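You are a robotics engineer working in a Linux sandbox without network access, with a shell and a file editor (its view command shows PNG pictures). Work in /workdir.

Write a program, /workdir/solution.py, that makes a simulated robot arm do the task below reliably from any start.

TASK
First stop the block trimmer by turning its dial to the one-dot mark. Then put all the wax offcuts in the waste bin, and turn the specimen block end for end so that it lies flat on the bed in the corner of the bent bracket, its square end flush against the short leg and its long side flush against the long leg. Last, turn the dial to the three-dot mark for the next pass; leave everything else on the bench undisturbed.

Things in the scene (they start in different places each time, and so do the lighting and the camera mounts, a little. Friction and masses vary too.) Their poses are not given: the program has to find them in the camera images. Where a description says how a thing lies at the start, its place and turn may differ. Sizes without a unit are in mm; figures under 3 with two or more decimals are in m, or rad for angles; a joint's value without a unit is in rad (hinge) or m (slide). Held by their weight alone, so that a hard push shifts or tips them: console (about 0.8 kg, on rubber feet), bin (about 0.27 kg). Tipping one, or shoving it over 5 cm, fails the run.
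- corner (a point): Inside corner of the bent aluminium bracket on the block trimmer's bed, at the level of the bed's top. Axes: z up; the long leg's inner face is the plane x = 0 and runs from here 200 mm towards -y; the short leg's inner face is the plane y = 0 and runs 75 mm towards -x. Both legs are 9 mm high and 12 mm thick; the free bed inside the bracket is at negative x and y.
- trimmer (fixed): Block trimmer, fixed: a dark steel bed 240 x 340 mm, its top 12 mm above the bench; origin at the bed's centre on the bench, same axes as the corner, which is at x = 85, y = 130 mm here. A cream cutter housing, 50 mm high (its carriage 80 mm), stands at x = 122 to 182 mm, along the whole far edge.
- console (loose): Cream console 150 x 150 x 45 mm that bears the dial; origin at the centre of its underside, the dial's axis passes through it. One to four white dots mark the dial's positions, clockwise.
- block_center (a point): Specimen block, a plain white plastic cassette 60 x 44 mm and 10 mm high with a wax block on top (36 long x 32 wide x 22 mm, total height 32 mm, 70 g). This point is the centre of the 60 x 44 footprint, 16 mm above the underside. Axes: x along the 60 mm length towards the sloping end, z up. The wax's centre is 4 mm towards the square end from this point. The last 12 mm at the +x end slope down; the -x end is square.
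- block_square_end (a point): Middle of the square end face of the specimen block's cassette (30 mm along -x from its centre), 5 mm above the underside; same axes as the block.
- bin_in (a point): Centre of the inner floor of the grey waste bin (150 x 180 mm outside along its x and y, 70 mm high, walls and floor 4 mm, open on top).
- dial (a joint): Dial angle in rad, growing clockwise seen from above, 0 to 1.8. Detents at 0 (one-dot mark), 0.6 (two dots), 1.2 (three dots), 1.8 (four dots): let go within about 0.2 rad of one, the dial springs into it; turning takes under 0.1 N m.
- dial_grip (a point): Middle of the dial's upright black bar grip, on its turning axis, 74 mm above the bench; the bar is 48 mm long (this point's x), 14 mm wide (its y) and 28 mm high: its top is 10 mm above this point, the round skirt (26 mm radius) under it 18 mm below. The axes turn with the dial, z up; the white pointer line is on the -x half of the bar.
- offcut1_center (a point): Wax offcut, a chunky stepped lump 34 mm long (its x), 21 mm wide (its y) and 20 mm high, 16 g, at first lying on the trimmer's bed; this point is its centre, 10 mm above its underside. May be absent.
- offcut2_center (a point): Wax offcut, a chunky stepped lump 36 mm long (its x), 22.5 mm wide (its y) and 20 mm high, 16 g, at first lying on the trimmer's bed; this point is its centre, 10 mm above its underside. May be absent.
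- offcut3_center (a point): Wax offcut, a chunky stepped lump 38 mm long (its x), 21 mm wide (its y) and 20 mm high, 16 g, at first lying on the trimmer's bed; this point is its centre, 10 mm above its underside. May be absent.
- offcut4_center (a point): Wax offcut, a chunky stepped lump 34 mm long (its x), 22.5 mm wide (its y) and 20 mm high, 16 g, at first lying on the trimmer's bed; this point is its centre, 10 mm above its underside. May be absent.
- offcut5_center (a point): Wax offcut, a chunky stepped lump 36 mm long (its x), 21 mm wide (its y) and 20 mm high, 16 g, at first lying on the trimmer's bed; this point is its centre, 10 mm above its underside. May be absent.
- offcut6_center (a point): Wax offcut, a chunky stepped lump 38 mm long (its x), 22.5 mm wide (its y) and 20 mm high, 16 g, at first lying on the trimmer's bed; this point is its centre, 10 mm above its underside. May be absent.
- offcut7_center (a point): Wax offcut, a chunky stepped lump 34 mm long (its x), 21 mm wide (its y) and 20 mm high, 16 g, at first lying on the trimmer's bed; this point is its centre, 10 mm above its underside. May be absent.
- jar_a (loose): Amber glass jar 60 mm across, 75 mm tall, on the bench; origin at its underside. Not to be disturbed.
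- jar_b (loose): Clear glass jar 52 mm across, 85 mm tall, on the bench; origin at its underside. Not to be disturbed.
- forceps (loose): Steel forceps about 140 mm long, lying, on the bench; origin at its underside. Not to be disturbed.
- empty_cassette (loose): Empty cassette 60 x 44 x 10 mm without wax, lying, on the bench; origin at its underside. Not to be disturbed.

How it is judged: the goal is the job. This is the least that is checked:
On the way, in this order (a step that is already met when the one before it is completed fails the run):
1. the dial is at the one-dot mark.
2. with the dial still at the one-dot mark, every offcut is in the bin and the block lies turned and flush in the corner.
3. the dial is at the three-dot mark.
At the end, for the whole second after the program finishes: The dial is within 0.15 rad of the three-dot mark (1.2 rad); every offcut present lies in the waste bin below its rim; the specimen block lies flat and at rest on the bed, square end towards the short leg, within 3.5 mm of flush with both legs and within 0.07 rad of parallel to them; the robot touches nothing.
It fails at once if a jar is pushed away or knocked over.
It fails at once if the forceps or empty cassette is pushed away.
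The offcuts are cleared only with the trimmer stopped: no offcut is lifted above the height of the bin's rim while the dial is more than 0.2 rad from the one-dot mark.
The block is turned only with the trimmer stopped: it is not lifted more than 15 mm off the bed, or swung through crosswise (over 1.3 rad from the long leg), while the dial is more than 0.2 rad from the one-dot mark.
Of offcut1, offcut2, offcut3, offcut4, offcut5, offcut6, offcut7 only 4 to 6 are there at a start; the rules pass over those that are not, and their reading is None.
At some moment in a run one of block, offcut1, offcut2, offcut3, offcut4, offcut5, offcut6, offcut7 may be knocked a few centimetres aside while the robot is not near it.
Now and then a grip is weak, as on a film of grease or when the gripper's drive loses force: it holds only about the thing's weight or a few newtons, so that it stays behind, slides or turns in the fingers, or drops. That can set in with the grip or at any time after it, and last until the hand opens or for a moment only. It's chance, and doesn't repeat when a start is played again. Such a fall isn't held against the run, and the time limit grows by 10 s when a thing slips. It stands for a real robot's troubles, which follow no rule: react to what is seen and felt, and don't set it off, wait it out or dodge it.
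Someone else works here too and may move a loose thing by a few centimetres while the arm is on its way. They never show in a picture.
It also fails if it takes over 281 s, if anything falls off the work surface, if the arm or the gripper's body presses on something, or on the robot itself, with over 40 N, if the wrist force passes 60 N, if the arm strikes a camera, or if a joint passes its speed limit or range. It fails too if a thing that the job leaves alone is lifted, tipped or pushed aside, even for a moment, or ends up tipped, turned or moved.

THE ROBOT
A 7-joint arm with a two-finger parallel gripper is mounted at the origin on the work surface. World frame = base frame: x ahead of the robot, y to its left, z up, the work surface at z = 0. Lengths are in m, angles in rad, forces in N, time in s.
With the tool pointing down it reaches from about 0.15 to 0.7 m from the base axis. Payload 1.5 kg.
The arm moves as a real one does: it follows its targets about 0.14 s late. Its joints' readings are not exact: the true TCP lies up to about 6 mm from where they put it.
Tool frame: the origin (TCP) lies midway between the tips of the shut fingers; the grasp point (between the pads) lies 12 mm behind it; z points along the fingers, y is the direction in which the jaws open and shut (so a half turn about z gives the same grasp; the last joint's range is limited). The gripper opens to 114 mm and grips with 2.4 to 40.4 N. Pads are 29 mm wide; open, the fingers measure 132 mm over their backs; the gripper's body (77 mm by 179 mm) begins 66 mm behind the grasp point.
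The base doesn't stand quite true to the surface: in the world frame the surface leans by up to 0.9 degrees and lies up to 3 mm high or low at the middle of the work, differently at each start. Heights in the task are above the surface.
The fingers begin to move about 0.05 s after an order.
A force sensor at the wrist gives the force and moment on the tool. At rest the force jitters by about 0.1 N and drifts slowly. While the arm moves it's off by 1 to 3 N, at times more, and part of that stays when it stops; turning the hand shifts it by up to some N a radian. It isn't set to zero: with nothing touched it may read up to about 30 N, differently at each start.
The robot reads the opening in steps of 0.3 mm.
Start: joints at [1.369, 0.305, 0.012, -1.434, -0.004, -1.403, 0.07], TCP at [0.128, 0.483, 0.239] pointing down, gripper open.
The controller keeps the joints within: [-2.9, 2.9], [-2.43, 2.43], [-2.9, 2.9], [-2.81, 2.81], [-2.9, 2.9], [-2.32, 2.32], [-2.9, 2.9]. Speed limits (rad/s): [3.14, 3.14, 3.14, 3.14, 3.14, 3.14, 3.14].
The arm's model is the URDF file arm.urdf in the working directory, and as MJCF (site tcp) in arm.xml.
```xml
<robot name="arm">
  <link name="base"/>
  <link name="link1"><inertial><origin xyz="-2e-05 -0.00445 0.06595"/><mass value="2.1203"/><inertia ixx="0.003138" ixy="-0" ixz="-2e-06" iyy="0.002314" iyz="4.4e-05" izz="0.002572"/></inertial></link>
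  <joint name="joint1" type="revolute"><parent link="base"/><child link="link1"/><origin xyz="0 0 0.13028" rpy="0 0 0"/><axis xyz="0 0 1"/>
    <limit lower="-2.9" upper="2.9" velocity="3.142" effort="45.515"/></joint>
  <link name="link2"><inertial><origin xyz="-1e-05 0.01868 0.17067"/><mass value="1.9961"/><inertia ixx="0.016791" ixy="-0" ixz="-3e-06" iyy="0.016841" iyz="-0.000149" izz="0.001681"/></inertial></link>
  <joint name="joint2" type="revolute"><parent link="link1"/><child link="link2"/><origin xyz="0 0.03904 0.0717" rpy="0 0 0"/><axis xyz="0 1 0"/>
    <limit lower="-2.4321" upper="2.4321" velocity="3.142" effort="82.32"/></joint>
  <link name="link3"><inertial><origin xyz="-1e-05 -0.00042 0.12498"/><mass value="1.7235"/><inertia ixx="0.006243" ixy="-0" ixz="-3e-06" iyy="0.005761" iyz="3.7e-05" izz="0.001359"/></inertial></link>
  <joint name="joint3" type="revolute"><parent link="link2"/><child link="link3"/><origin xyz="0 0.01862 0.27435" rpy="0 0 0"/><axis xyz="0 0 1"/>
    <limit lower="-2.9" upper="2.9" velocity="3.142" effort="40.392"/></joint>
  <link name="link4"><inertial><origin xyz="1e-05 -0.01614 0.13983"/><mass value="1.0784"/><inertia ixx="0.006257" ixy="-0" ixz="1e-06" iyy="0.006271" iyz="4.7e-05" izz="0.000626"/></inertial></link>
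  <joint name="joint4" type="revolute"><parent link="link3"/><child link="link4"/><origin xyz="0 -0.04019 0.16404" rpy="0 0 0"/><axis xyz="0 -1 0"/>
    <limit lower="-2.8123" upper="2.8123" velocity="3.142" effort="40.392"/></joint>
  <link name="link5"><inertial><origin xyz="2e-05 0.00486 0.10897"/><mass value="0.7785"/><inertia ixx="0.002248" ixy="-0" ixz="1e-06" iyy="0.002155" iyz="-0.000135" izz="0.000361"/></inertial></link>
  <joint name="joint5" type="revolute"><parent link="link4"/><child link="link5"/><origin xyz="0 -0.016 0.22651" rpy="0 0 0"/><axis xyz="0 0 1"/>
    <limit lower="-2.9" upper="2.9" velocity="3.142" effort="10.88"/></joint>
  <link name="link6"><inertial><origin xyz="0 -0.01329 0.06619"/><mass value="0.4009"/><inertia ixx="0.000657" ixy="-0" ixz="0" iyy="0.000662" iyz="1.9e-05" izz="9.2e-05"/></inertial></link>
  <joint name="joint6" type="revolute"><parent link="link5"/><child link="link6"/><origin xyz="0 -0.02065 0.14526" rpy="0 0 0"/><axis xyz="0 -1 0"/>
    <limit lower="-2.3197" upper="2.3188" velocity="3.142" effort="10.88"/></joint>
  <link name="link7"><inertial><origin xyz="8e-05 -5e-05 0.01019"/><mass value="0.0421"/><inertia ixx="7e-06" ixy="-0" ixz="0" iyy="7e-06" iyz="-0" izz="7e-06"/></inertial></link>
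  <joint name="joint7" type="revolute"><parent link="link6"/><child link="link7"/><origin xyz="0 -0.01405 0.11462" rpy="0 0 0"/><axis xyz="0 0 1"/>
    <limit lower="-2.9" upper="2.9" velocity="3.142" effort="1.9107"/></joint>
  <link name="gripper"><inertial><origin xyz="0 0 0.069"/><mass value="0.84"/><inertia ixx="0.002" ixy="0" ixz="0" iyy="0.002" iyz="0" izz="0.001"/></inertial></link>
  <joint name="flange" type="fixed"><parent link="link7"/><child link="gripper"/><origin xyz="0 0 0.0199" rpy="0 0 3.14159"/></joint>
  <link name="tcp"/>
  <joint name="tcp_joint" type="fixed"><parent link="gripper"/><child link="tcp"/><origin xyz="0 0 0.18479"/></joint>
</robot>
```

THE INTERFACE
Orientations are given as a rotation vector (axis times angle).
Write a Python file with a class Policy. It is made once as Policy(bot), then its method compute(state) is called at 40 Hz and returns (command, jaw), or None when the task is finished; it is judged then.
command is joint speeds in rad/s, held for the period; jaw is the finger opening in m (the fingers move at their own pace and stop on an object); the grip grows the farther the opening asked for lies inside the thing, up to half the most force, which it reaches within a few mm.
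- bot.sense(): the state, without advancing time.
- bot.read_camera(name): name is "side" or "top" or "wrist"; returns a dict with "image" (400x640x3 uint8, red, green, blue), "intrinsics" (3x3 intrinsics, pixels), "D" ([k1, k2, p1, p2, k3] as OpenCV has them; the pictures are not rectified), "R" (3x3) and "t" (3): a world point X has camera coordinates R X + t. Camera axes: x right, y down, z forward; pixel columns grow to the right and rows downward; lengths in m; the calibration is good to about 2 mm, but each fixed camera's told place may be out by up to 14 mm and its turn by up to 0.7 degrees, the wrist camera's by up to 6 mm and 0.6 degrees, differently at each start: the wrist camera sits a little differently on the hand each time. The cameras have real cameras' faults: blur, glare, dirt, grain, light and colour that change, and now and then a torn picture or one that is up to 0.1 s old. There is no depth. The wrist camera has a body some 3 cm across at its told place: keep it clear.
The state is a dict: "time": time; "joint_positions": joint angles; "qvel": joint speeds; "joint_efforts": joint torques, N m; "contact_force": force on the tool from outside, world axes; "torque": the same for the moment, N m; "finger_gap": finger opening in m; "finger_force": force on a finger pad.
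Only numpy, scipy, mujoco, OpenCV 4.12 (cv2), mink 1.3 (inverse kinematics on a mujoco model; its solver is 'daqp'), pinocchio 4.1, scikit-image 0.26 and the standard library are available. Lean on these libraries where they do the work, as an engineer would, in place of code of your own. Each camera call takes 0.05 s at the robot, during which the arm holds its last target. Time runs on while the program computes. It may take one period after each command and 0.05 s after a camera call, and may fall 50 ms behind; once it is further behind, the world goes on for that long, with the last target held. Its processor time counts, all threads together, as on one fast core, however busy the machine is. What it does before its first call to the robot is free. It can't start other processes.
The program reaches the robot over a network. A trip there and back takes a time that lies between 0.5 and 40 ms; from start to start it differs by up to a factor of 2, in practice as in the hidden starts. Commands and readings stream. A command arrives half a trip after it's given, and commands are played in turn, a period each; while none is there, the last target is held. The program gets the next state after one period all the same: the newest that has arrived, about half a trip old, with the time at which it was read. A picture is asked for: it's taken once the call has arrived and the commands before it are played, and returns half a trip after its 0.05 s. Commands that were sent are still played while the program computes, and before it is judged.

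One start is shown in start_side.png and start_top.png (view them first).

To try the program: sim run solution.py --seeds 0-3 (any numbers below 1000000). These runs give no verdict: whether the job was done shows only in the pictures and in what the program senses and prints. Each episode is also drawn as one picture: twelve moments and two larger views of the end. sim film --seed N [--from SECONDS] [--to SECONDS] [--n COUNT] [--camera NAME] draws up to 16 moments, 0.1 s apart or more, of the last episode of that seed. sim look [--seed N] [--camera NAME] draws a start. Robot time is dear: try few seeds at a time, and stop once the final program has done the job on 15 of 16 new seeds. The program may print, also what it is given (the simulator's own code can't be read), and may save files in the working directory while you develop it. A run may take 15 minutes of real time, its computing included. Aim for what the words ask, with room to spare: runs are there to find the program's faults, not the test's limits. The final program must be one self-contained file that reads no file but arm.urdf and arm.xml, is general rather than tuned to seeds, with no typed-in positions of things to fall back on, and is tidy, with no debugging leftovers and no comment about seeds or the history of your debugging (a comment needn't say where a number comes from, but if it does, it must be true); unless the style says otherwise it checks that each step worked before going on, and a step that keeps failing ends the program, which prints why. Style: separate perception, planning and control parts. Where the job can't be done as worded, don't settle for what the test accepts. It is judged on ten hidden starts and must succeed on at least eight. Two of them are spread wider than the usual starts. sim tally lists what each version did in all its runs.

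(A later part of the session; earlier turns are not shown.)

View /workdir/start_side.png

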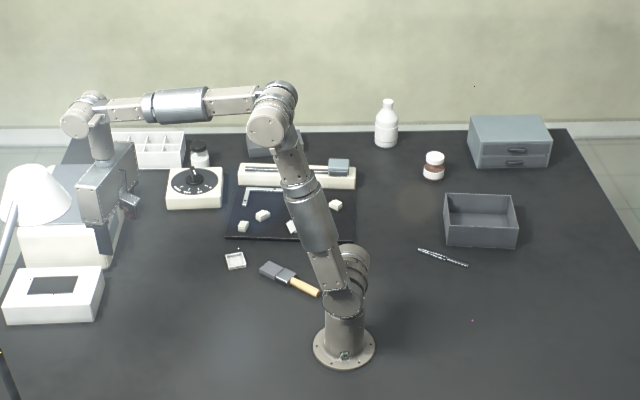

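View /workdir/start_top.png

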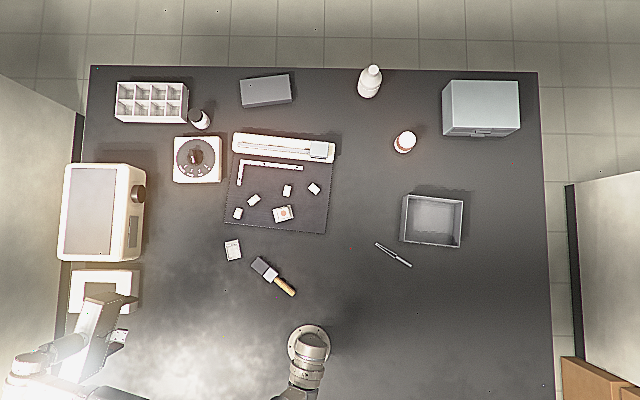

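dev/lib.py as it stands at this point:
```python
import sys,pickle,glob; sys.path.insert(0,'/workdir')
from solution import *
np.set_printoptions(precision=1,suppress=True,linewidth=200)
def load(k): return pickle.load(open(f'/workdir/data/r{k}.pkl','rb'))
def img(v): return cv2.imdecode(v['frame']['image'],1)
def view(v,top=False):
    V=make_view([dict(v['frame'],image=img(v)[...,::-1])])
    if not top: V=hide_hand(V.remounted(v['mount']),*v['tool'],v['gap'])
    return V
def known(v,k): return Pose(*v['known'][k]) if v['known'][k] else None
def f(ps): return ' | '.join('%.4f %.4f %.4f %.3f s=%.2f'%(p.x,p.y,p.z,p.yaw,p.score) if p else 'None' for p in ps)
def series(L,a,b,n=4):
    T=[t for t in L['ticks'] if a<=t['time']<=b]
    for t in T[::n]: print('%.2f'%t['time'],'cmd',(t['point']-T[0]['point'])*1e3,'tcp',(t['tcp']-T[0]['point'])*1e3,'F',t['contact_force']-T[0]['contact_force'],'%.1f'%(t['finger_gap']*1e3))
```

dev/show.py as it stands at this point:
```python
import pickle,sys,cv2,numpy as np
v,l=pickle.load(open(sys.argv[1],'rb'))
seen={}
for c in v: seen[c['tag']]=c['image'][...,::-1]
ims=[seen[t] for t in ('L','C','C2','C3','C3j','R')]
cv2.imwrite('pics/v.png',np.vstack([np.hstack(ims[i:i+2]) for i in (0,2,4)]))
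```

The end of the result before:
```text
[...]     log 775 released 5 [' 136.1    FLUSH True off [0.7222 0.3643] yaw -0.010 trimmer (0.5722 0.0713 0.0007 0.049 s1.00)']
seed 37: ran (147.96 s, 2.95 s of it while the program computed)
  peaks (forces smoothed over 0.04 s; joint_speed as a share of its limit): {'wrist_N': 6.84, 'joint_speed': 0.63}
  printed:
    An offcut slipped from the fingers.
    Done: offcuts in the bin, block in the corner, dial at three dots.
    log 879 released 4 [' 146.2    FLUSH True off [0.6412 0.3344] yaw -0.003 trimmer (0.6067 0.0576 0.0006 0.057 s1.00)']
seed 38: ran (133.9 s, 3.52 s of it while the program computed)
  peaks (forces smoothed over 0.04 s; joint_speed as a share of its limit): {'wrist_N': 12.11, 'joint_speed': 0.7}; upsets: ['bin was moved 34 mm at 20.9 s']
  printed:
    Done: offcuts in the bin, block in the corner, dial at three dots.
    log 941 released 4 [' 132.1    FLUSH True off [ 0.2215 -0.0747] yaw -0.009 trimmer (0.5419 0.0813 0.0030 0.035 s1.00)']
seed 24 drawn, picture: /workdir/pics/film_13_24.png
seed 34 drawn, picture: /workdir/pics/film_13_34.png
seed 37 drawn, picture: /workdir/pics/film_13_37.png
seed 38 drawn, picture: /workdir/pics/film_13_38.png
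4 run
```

```bash
cd /workdir; cat > dev/sheet.py <<'E'
from lib import *
L=load(sys.argv[1]); idx=[int(a) for a in sys.argv[2:]] or range(len(L['views']))
w=(640,400) if len(idx)<=6 else (320,200); n=2 if len(idx)<=6 else 5
ims=[cv2.putText(cv2.resize(img(L['views'][i]),w,interpolation=cv2.INTER_AREA),str(i),(5,20),0,.7,(0,0,255),2) for i in idx]
while len(ims)%n: ims.append(ims[0]*0)
cv2.imwrite('/workdir/pics/v%s.png'%sys.argv[1],np.vstack([np.hstack(ims[i:i+n]) for i in range(0,len(ims),n)]))
E
python dev/sheet.py 104 1 8 11 25 26 27; python dev/sheet.py 775; grep -v -e probe -e descend data/r879.txt | cut -c1-200; grep -h -A7 seat_block data/r775.txt data/r879.txt data/r941.txt | cut -c1-170
```

View /workdir/pics/v104.png

View /workdir/pics/v775.png

```text
   0.6    candidates V0 -> [(0.4377 -0.2737 -0.0045 1.106 s1.00) (0.6138 0.1154 0.0244 0.069 s0.44) (0.6855 0.0217 -0.0399 0.090 s0.33)]
   0.6    candidates V0 -> [(0.6062 0.0545 0.0102 0.064 s0.95) (0.5985 0.1556 0.0228 -0.033 s0.45) (0.6195 -0.0416 0.0049 0.122 s0.43)]
   0.6    candidates V0 -> [(0.4216 0.3650 -0.0168 0.107 s0.46)]
   0.6 > locate_console
   6.1    relocate V1 -> (0.4332 -0.2723 0.0005 1.089 s0.92)
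   7.8    relocate V2 -> (0.4338 -0.2729 -0.0003 1.088 s0.91)
   9.6    relocate V3 -> (0.4339 -0.2744 0.0004 1.096 s0.86)
   9.6    calibrate_mount V3 -> [ 0.001  -0.0001  0.0001 -0.0031 -0.0001 -0.0003]
   9.6 > set_dial
  11.4    relocate V4 -> (0.4331 -0.2742 0.0019 1.093 s0.91)
  11.4    find_console V4 -> (0.4331 -0.2742 0.0019 -0.478 s0.91)
  11.4    read_dial V4 -> 1.7500
  11.4 > turn_dial
  15.5    set_jaw[0.0000] -> None at [ 0.4326 -0.2742  0.0687] err [-0.4885  0.0193 -0.1878] dF 2.2 gap 0.0138 ff 20.2
  19.2    set_jaw[0.0340] -> None at [ 0.4313 -0.2779  0.0682] err [-1.7607 -3.7222 -0.7038] dF 6.3 gap 0.0341 ff 0.0
  21.5    relocate V5 -> (0.4329 -0.2742 0.0016 -0.477 s0.91)
  21.5    find_console V5 -> (0.4329 -0.2742 0.0016 -0.477 s0.91)
  21.5    read_dial V5 -> 0.0700
  21.5 > locate_bin
  24.5    relocate V6 -> (0.4184 0.3804 -0.0011 0.095 s0.64)
  24.5 > locate_trimmer
  29.7    relocate V9 -> (0.6068 0.0567 0.0011 0.057 s1.00)
  29.7    relocate V9 -> None
  29.7    relocate V9 -> (0.6091 0.0533 -0.0008 0.058 s0.93)
  29.7    find_block V9 -> (0.5902 0.0023 0.0064 0.052 s0.00)
  29.7    see_offcuts V9 -> [(0.5571 0.0733 0.0064 2.763 s1.00) (0.5614 0.1805 0.0064 2.825 s1.00) (0.6133 -0.0826 0.0064 2.095 s1.00) (0.6671 0.0516 0.0064 1.824 s1.00)]
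  29.7    see_offcuts V9 -> [(0.5583 0.0716 0.0064 2.786 s1.00) (0.6169 -0.0819 0.0064 2.094 s1.00) (0.5641 0.1803 0.0064 2.739 s0.78)]
  29.7    see_offcuts V9 -> [(0.6167 -0.0808 0.0064 2.135 s1.00) (0.6690 0.0505 0.0064 1.814 s1.00) (0.5592 0.0707 0.0064 2.769 s0.79)]
  36.2 > clear_offcuts
  36.2 > pick_offcut
  38.3    find_block V10 -> (0.5888 0.0024 0.0126 0.067 s0.00)
  38.3    see_offcuts V10 -> [(0.5570 0.0722 0.0126 2.784 s1.00)]
  42.5    set_jaw[0.0000] -> None at [0.5565 0.0724 0.0172] err [-0.5567  0.2471 -0.4342] dF 0.4 gap 0.0209 ff 20.2
  42.5 > bin_offcut
  45.5    relocate V11 -> (0.4159 0.3787 -0.0005 0.096 s0.84)
  48.2    set_jaw[0.0349] -> None at [0.4448 0.3453 0.0342] err [-0.4046 -0.0915 -0.2675] dF 0.5 gap 0.0347 ff 0.0
  48.9 > pick_offcut
  50.8    see_offcuts V12 -> [(0.5606 0.1805 0.0126 2.821 s1.00)]
  55.0    set_jaw[0.0000] -> None at [0.5599 0.181  0.0172] err [-0.7488  0.4602 -0.4442] dF 0.4 gap 0.0209 ff 20.2
  55.0 > bin_offcut
  57.8    relocate V13 -> (0.4163 0.3784 -0.0003 0.095 s0.85)
  60.4    set_jaw[0.0349] -> None at [0.4381 0.4168 0.0345] err [-0.6624  0.1278 -0.2575] dF 0.4 gap 0.0347 ff 0.0
  61.2 > pick_offcut
  63.4    find_block V14 -> None
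  63.4    see_offcuts V14 -> [(0.6161 -0.0804 0.0126 2.192 s1.00)]
  67.7    set_jaw[0.0000] -> None at [ 0.6157 -0.0804  0.0172] err [-0.4148 -0.0482 -0.373 ] dF 0.4 gap 0.0224 ff 20.2
  67.7 > bin_offcut
  74.5    find_block V17 -> (0.5900 0.0028 0.0126 0.053 s0.00)
  74.5    see_offcuts V17 -> [(0.6121 -0.0808 0.0126 2.251 s1.00) (0.6686 0.0504 0.0126 1.815 s1.00)]
  74.5    see_offcuts V17 -> [(0.6128 -0.0817 0.0126 2.277 s1.00)]
  74.5    see_offcuts V17 -> [(0.6670 0.0518 0.0126 1.817 s1.00) (0.6108 -0.0840 0.0126 2.123 s0.90)]
  74.5 > pick_offcut
  76.5    find_block V18 -> None
  76.5    see_offcuts V18 -> [(0.6114 -0.0805 0.0126 2.223 s1.00)]
  80.7    set_jaw[0.0000] -> None at [ 0.6111 -0.0799  0.0172] err [-0.3493  0.5503 -0.4091] dF 0.5 gap 0.0224 ff 20.2
  80.7 > bin_offcut
  84.2    relocate V19 -> (0.4159 0.3787 -0.0004 0.095 s0.85)
  86.8    set_jaw[0.0364] -> None at [0.4413 0.3813 0.0344] err [-0.4342  0.105  -0.2047] dF 0.5 gap 0.0362 ff 0.0
  87.6 > pick_offcut
  89.7    find_block V20 -> (0.5868 0.0039 0.0126 0.055 s0.00)
  89.7    see_offcuts V20 -> [(0.6663 0.0513 0.0126 1.762 s1.00)]
  94.8    set_jaw[0.0000] -> None at [0.6661 0.0514 0.0174] err [-0.1683  0.07   -0.2414] dF 0.7 gap 0.0378 ff 20.2
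  94.8 > bin_offcut
  98.2    relocate V21 -> (0.4159 0.3786 -0.0002 0.097 s0.84)
 100.7    set_jaw[0.0518] -> None at [0.3933 0.3404 0.0348] err [-0.1681  0.0923 -0.0372] dF 0.2 gap 0.0516 ff 0.0
 106.7    find_block V24 -> (0.5901 0.0023 0.0126 0.052 s0.00)
 106.7    see_offcuts V24 -> []
 106.7    see_offcuts V24 -> []
 106.7    see_offcuts V24 -> []
 106.7 > place_block
 109.2    find_block V25 -> (0.5895 0.0032 0.0126 0.055 s0.00)
 109.2    see_offcuts V25 -> []
 109.2    FLUSH False off [152.505  -85.0567] yaw 1.568 trimmer (0.6084 0.0569 0.0006 0.058 s1.00)
 109.2 > carry_block
 113.2    set_jaw[0.0000] -> None at [0.5851 0.003  0.0283] err [-0.3852  0.0453 -0.3463] dF 0.7 gap 0.0319 ff 20.2
 113.2 > seat_block
 127.0    set_jaw[0.0540] -> None at [0.6615 0.1784 0.0281] err [-1.1016 11.6224  1.7958] dF 9.2 gap 0.0540 ff 0.0
 129.9    find_block V26 -> None
 129.9    see_offcuts V26 -> []
 131.5    find_block V27 -> (0.6633 0.1597 0.0126 -1.524 s0.00)
 131.5    see_offcuts V27 -> []
 131.5    FLUSH True off [0.4301 0.1974] yaw -0.010 trimmer (0.6059 0.0567 0.0006 0.057 s0.96)
 131.5 > set_dial
 134.6    relocate V28 -> (0.4329 -0.2744 0.0080 -0.477 s0.91)
 134.6    find_console V28 -> (0.4329 -0.2744 0.0080 -0.477 s0.91)
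 134.6    read_dial V28 -> 0.0700
 134.6 > turn_dial
 138.8    set_jaw[0.0000] -> None at [ 0.4324 -0.2728  0.0747] err [-0.5031  1.5583 -0.2572] dF 1.9 gap 0.0141 ff 20.2
 141.5    set_jaw[0.0340] -> None at [ 0.4339 -0.275   0.0745] err [ 0.9717 -0.6404 -0.5228] dF 4.8 gap 0.0341 ff 0.0
 143.7    relocate V29 -> (0.4328 -0.2742 0.0079 -0.478 s0.91)
 143.7    find_console V29 -> (0.4328 -0.2742 0.0079 -0.478 s0.91)
 143.7    read_dial V29 -> 1.1900
 146.2    find_block V30 -> (0.6643 0.1604 0.0126 -1.517 s0.00)
 146.2    see_offcuts V30 -> []
 146.2    FLUSH True off [0.6412 0.3344] yaw -0.003 trimmer (0.6067 0.0576 0.0006 0.057 s1.00)
 107.4 > seat_block
 113.3    probe[[0 0 -1] 0.0130 0.0100 3.0000] -> True at [0.6266 0.1706 0.029 ] err [-0.0077 -0.0216 -0.0363] dF 3.8 gap 0.0319 ff 20.2
 115.8    probe[[-0.0457  0.999   0.    ] 0.0100 0.0080 2.5000] -> True at [0.6262 0.1761 0.0333] err [-0.0009  0.0309 -0.3392] dF 4.7 gap 0.0319 ff 20.2
 117.2    probe[[0.999  0.0457 0.    ] 0.0100 0.0080 2.5000] -> True at [0.6294 0.1761 0.0326] err [ 0.0183  0.0007 -0.2627] dF 3.5 gap 0.0319 ff 20.2
 118.6    probe[[-0.0457  0.999   0.    ] 0.0030 0.0080 2.5000] -> False at [0.6292 0.1761 0.0326] err [-0.1062 -2.9747 -0.3191] dF 2.8 gap 0.0319 ff 20.2
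 119.6    probe[[0 0 -1] 0.0050 0.0080 2.5000] -> True at [0.6293 0.1763 0.0331] err [ 0.0113 -0.0073 -0.1539] dF 4.4 gap 0.0319 ff 20.2
 120.1    set_jaw[0.0540] -> None at [0.6308 0.1791 0.033 ] err [ 1.4748  2.7999 -0.333 ] dF 9.0 gap 0.0540 ff 0.0
 123.0    find_block V24 -> (0.6305 0.1728 0.0127 -1.525 s0.00)
--
 113.2 > seat_block
 120.2    probe[[0 0 -1] 0.0130 0.0100 3.0000] -> True at [0.6603 0.1591 0.0267] err [-0.0065 -0.0052 -0.0185] dF 3.9 gap 0.0319 ff 20.2
 122.4    probe[[-0.058   0.9983  0.    ] 0.0100 0.0080 2.5000] -> True at [0.659  0.1637 0.0307] err [0.0077 0.0129 0.014 ] dF 6.4 gap 0.0319 ff 20.2
 123.9    probe[[0.9983 0.058  0.    ] 0.0100 0.0080 2.5000] -> True at [0.6628 0.1638 0.0308] err [ 0.012   0.006  -0.4617] dF 2.2 gap 0.0319 ff 20.2
 125.1    probe[[-0.058   0.9983  0.    ] 0.0030 0.0080 2.5000] -> False at [0.6625 0.1638 0.0305] err [-0.0503 -3.0208 -0.8493] dF 3.1 gap 0.0319 ff 20.2
 126.4    probe[[0 0 -1] 0.0050 0.0080 2.5000] -> False at [0.6627 0.1639 0.0308] err [ 0.1222 -2.8644  4.509 ] dF 4.4 gap 0.0319 ff 20.2
 127.0    set_jaw[0.0540] -> None at [0.6615 0.1784 0.0281] err [-1.1016 11.6224  1.7958] dF 9.2 gap 0.0540 ff 0.0
 129.9    find_block V26 -> None
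--
 103.6 > seat_block
 110.0    probe[[0 0 -1] 0.0130 0.0100 3.0000] -> True at [0.5984 0.1819 0.0318] err [ 0.0214 -0.0364 -0.0383] dF 3.9 gap 0.0319 ff 20.1
 112.2    probe[[-0.0333  0.9994  0.    ] 0.0100 0.0080 2.5000] -> False at [0.5979 0.1886 0.0364] err [-0.1732 -3.3007  1.5485] dF 5.1 gap 0.0319 ff 20.1
 113.5    probe[[0.9994 0.0333 0.    ] 0.0100 0.0080 2.5000] -> True at [0.6005 0.1887 0.0336] err [ 0.0247 -0.0001 -0.0561] dF 4.8 gap 0.0319 ff 20.1
 114.6    probe[[-0.0333  0.9994  0.    ] 0.0030 0.0080 2.5000] -> False at [0.6004 0.1885 0.032 ] err [ 0.0284 -3.1829 -1.5954] dF 4.4 gap 0.0319 ff 20.2
 115.7    probe[[0 0 -1] 0.0050 0.0080 2.5000] -> True at [0.6004 0.1885 0.0319] err [ 0.0006 -0.0045 -0.0211] dF 3.8 gap 0.0319 ff 20.2
 116.2    set_jaw[0.0540] -> None at [0.601  0.1921 0.0296] err [ 0.5695  3.6411 -2.33  ] dF 13.6 gap 0.0540 ff 0.0
 119.1    find_block V23 -> (0.6010 0.1834 0.0150 -1.548 s0.00)
```

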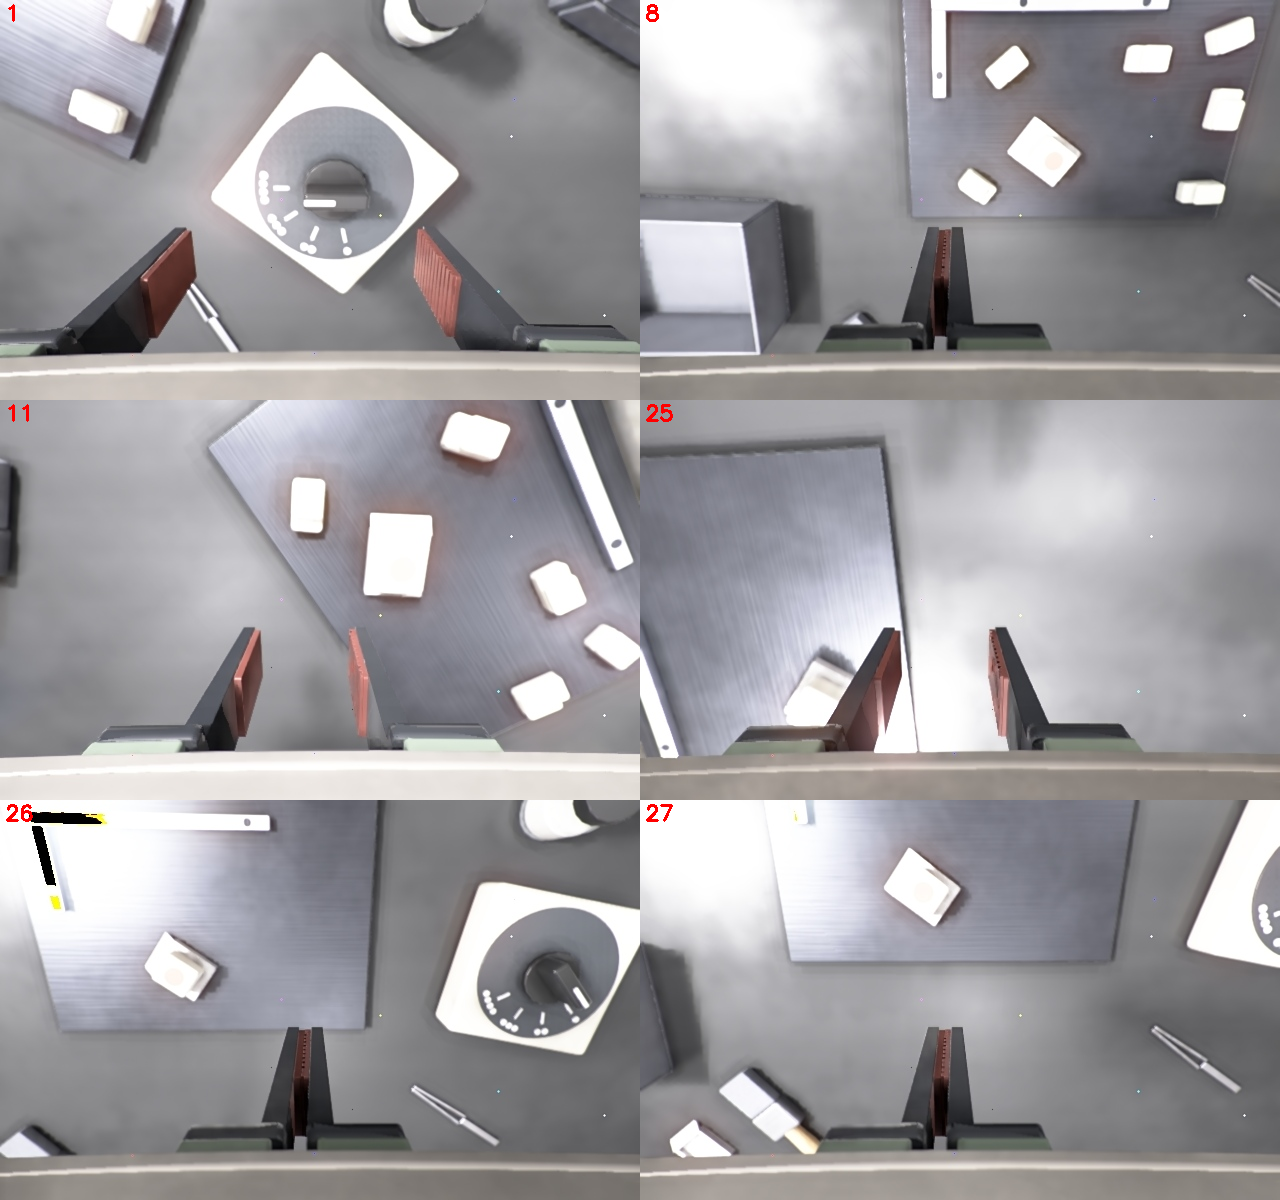

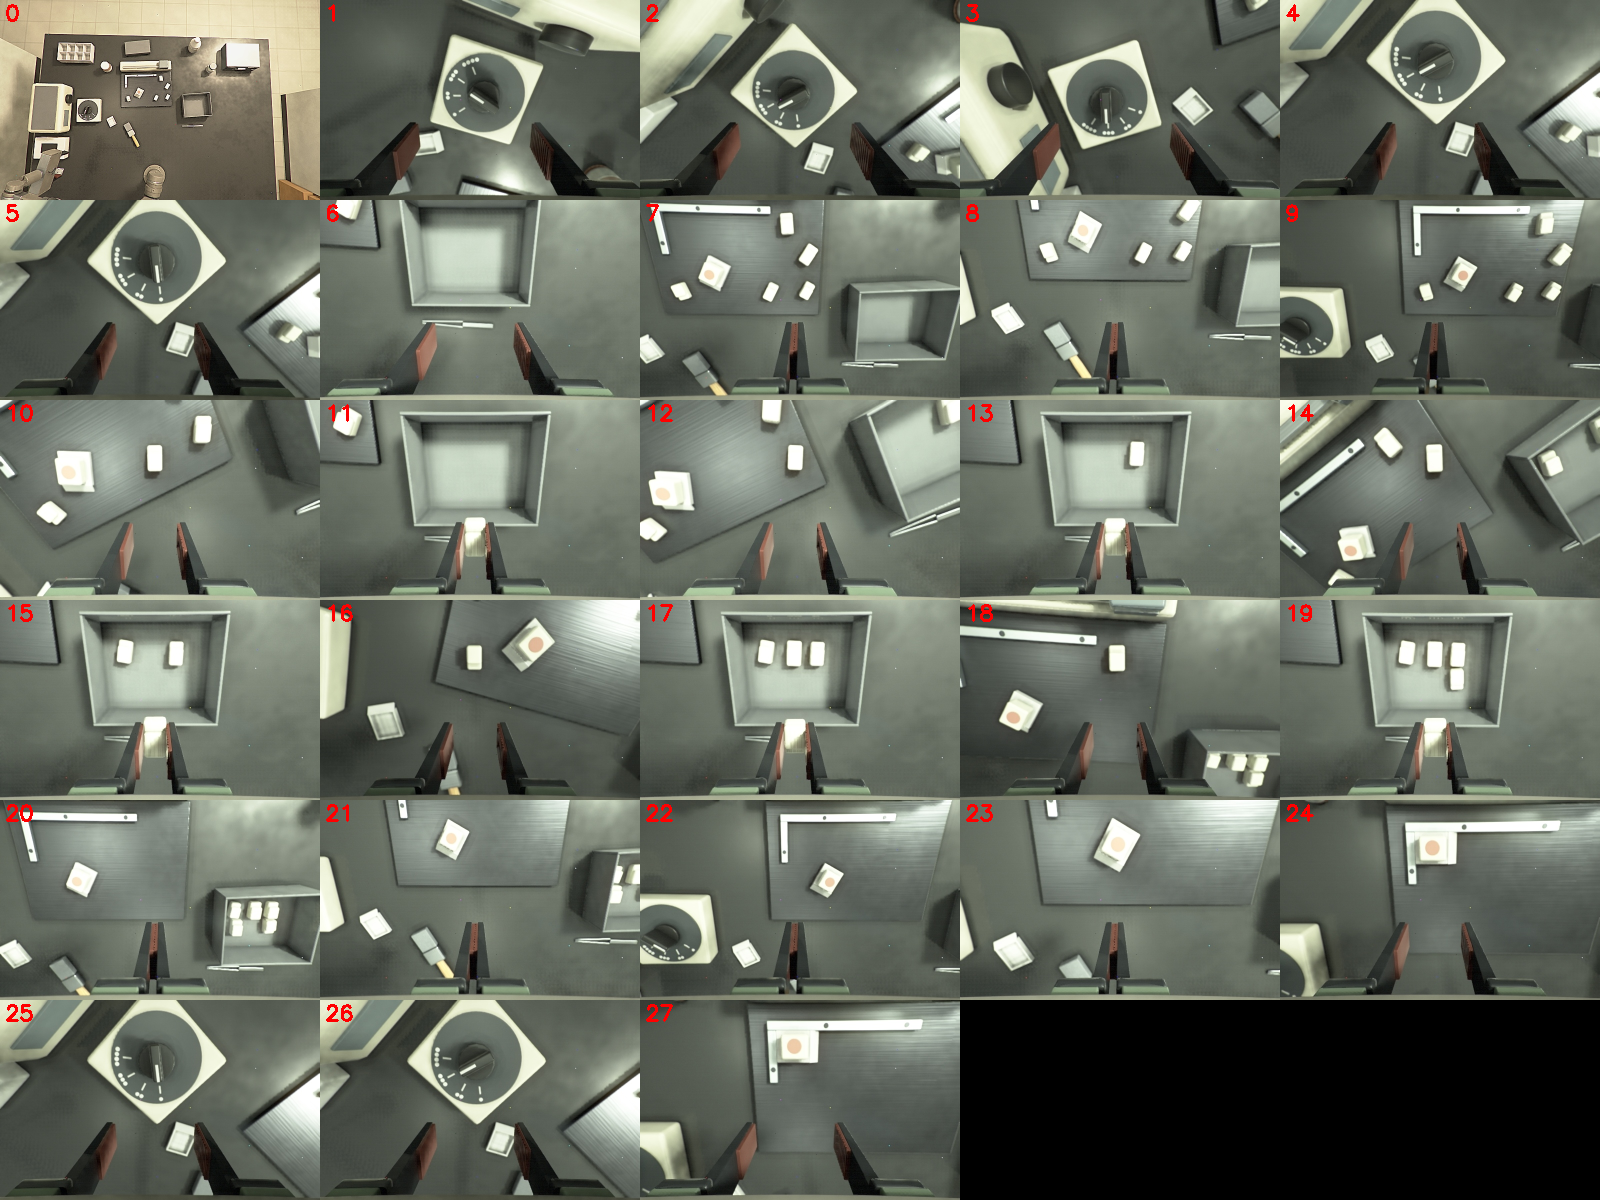

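```bash
cd /workdir; python - <<'E'
from dev.lib import *
np.set_printoptions(precision=0)
L=load(104); print(len(L['views']))
ims=[]
for i,(x,y) in ((8,(405,153)),(11,(398,155)),(26,(182,167)),(27,(283,87))):
    I=img(L['views'][i]); c=I[y-50:y+50,x-50:x+50]
    g=c[...,1].astype(float); b=c[...,0].astype(float)
    row=[c]+[np.repeat(np.clip(z,0,255).astype('u1')[...,None],3,2) for z in ((g-235)*12,(b-235)*12,128+(c[...,2]-(g+b)/2)*8)]
    ims.append(cv2.resize(np.hstack(row),None,fx=3,fy=3,interpolation=cv2.INTER_NEAREST))
    if i==11: print(I[167,375:430:2].T)
cv2.imwrite('pics/v.png',np.vstack(ims))
E
grep -e see_off -e relocate data/r104.txt | head -22 | cut -c1-330
```

View /workdir/pics/v.png

```text
57
[[255 255 255 255 255 255 255 253 251 249 249 249 249 249 249 249 251 251 251 251 252 255 255 255 253 250 136 125]
 [255 255 255 255 255 255 255 255 253 253 253 253 253 253 253 253 253 253 253 253 254 255 255 255 255 255 139 126]
 [255 255 255 255 255 255 255 255 254 254 254 254 254 254 254 254 254 254 254 254 255 255 255 255 255 255 153 147]]
   7.4    relocate V1 -> (0.5182 -0.3613 -0.0036 1.372 s0.91)
   9.1    relocate V2 -> (0.5233 -0.3686 -0.0032 1.373 s0.91)
  10.9    relocate V3 -> (0.5192 -0.3767 -0.0023 1.374 s0.91)
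  12.8    relocate V4 -> (0.5153 -0.3695 -0.0012 1.375 s0.92)
  23.0    relocate V5 -> (0.5152 -0.3692 -0.0016 -0.196 s0.92)
  26.2    relocate V6 -> None
  27.6    relocate V7 -> (0.3861 0.3856 0.0033 -0.044 s0.83)
  33.6    relocate V10 -> (0.5625 -0.0268 0.0056 0.002 s0.85)
  33.6    relocate V10 -> None
  33.6    relocate V10 -> None
  33.6    see_offcuts V10 -> [(0.4834 0.0710 0.0177 0.990 s1.00) (0.5995 0.0453 0.0177 2.265 s1.00) (0.6066 -0.0837 0.0177 1.589 s1.00) (0.6231 -0.1521 0.0177 1.893 s1.00) (0.4782 -0.1617 0.0177 1.506 s0.93) (0.5612 -0.1582 0.0177 -0.114 s0.70)]
  33.6    see_offcuts V10 -> [(0.4824 0.0681 0.0177 1.006 s0.99) (0.4939 -0.2227 0.0057 1.595 s0.82)]
  33.6    see_offcuts V10 -> [(0.4820 0.0680 0.0177 1.061 s1.00) (0.4963 -0.2311 0.0057 1.621 s1.00) (0.5612 -0.1707 0.0177 -0.108 s1.00) (0.6073 -0.0890 0.0177 1.545 s1.00) (0.6251 -0.1600 0.0177 1.930 s1.00)]
  42.8    see_offcuts V11 -> [(0.4823 0.0694 0.0171 0.922 s1.00)]
  49.9    relocate V12 -> (0.3879 0.3869 0.0071 -0.033 s0.73)
  55.1    see_offcuts V13 -> [(0.5990 0.0445 0.0171 2.277 s1.00)]
  62.6    relocate V14 -> (0.3876 0.3868 0.0069 -0.035 s0.74)
  68.6    see_offcuts V15 -> [(0.6061 -0.0881 0.0171 1.540 s1.00)]
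  76.4    relocate V16 -> (0.3878 0.3868 0.0070 -0.034 s0.73)
  82.5    see_offcuts V17 -> [(0.5609 -0.1715 0.0171 -0.034 s1.00) (0.6244 -0.1609 0.0171 1.944 s1.00)]
  90.5    relocate V18 -> (0.3876 0.3869 0.0068 -0.035 s0.74)
  96.5    see_offcuts V19 -> [(0.4958 -0.2326 0.0051 1.534 s1.00) (0.5606 -0.1729 0.0171 -0.047 s1.00)]
```

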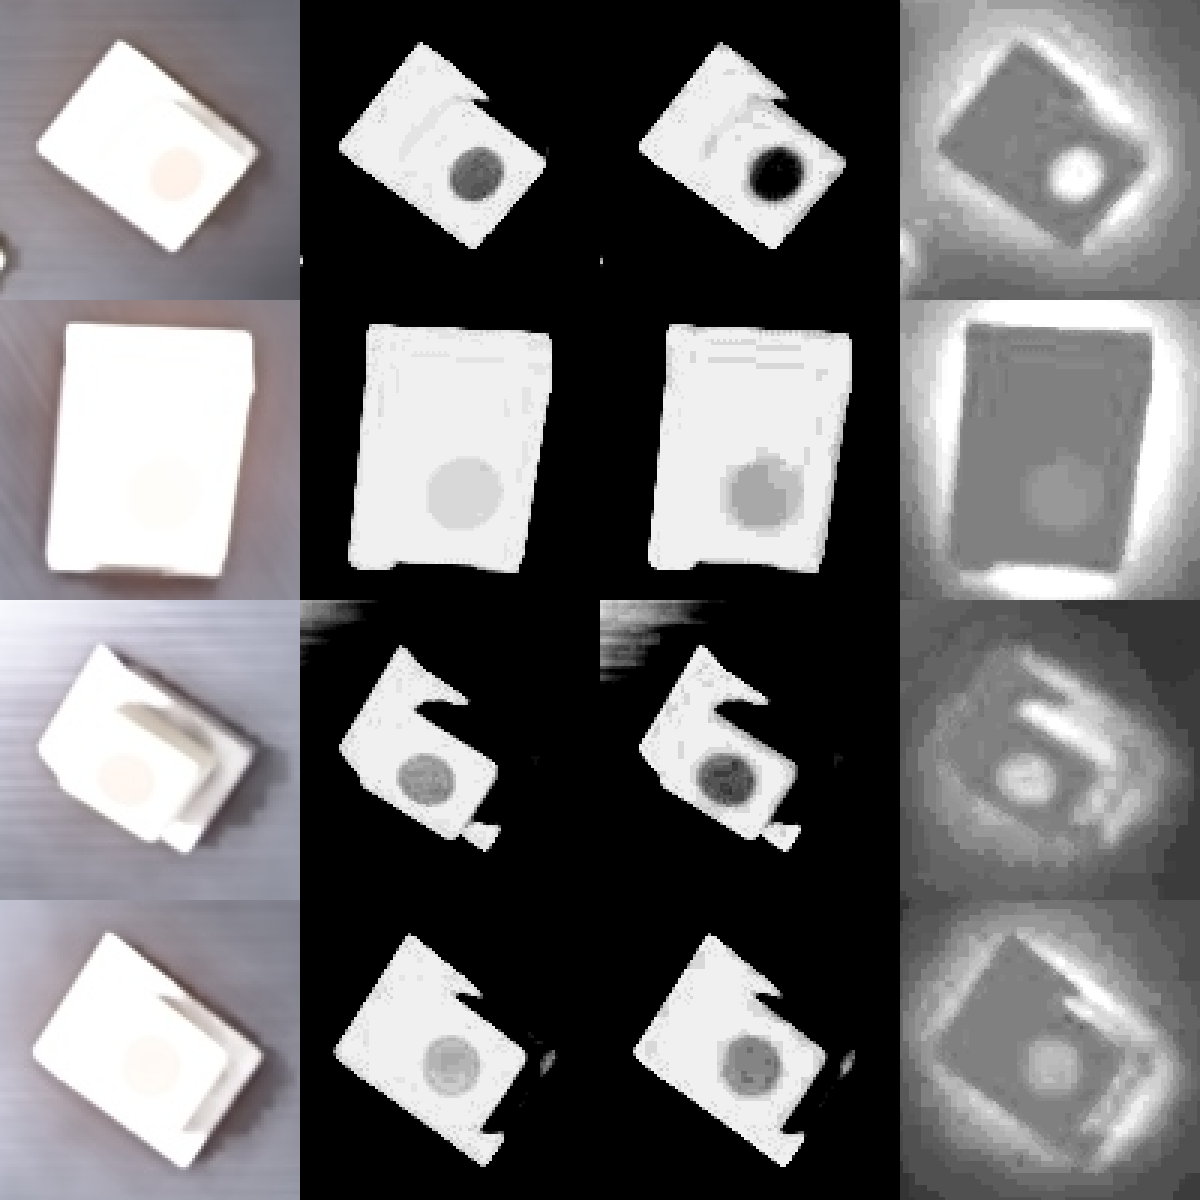

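```bash
cd /workdir; python - <<'E'
from dev.lib import *
ims=[img(load(k)['views'][i]) for k,i in ((104,0),(104,6),(879,0),(879,6),(879,26),(104,12))]
cv2.imwrite('pics/v.png',np.vstack([np.hstack(ims[i:i+2]) for i in (0,2,4)]))
E
head -3 data/r104.txt
```

View /workdir/pics/v.png

```text
   0.6    candidates V0 -> [(0.5020 -0.3524 -0.0185 1.380 s1.00) (0.5703 0.0831 -0.0357 1.575 s0.43) (0.3617 0.5563 0.0543 0.006 s0.35)]
   0.6    candidates V0 -> [(0.5461 -0.0117 0.0011 0.004 s0.96) (0.5410 -0.0798 0.0194 -0.005 s0.49) (0.5437 0.1001 0.0097 -0.010 s0.42)]
   0.6    candidates V0 -> [(0.3816 0.3996 -0.0020 -0.035 s0.44) (0.7440 0.0603 -0.0139 0.002 s0.31) (0.7421 0.1267 -0.0109 0.031 s0.30)]
```

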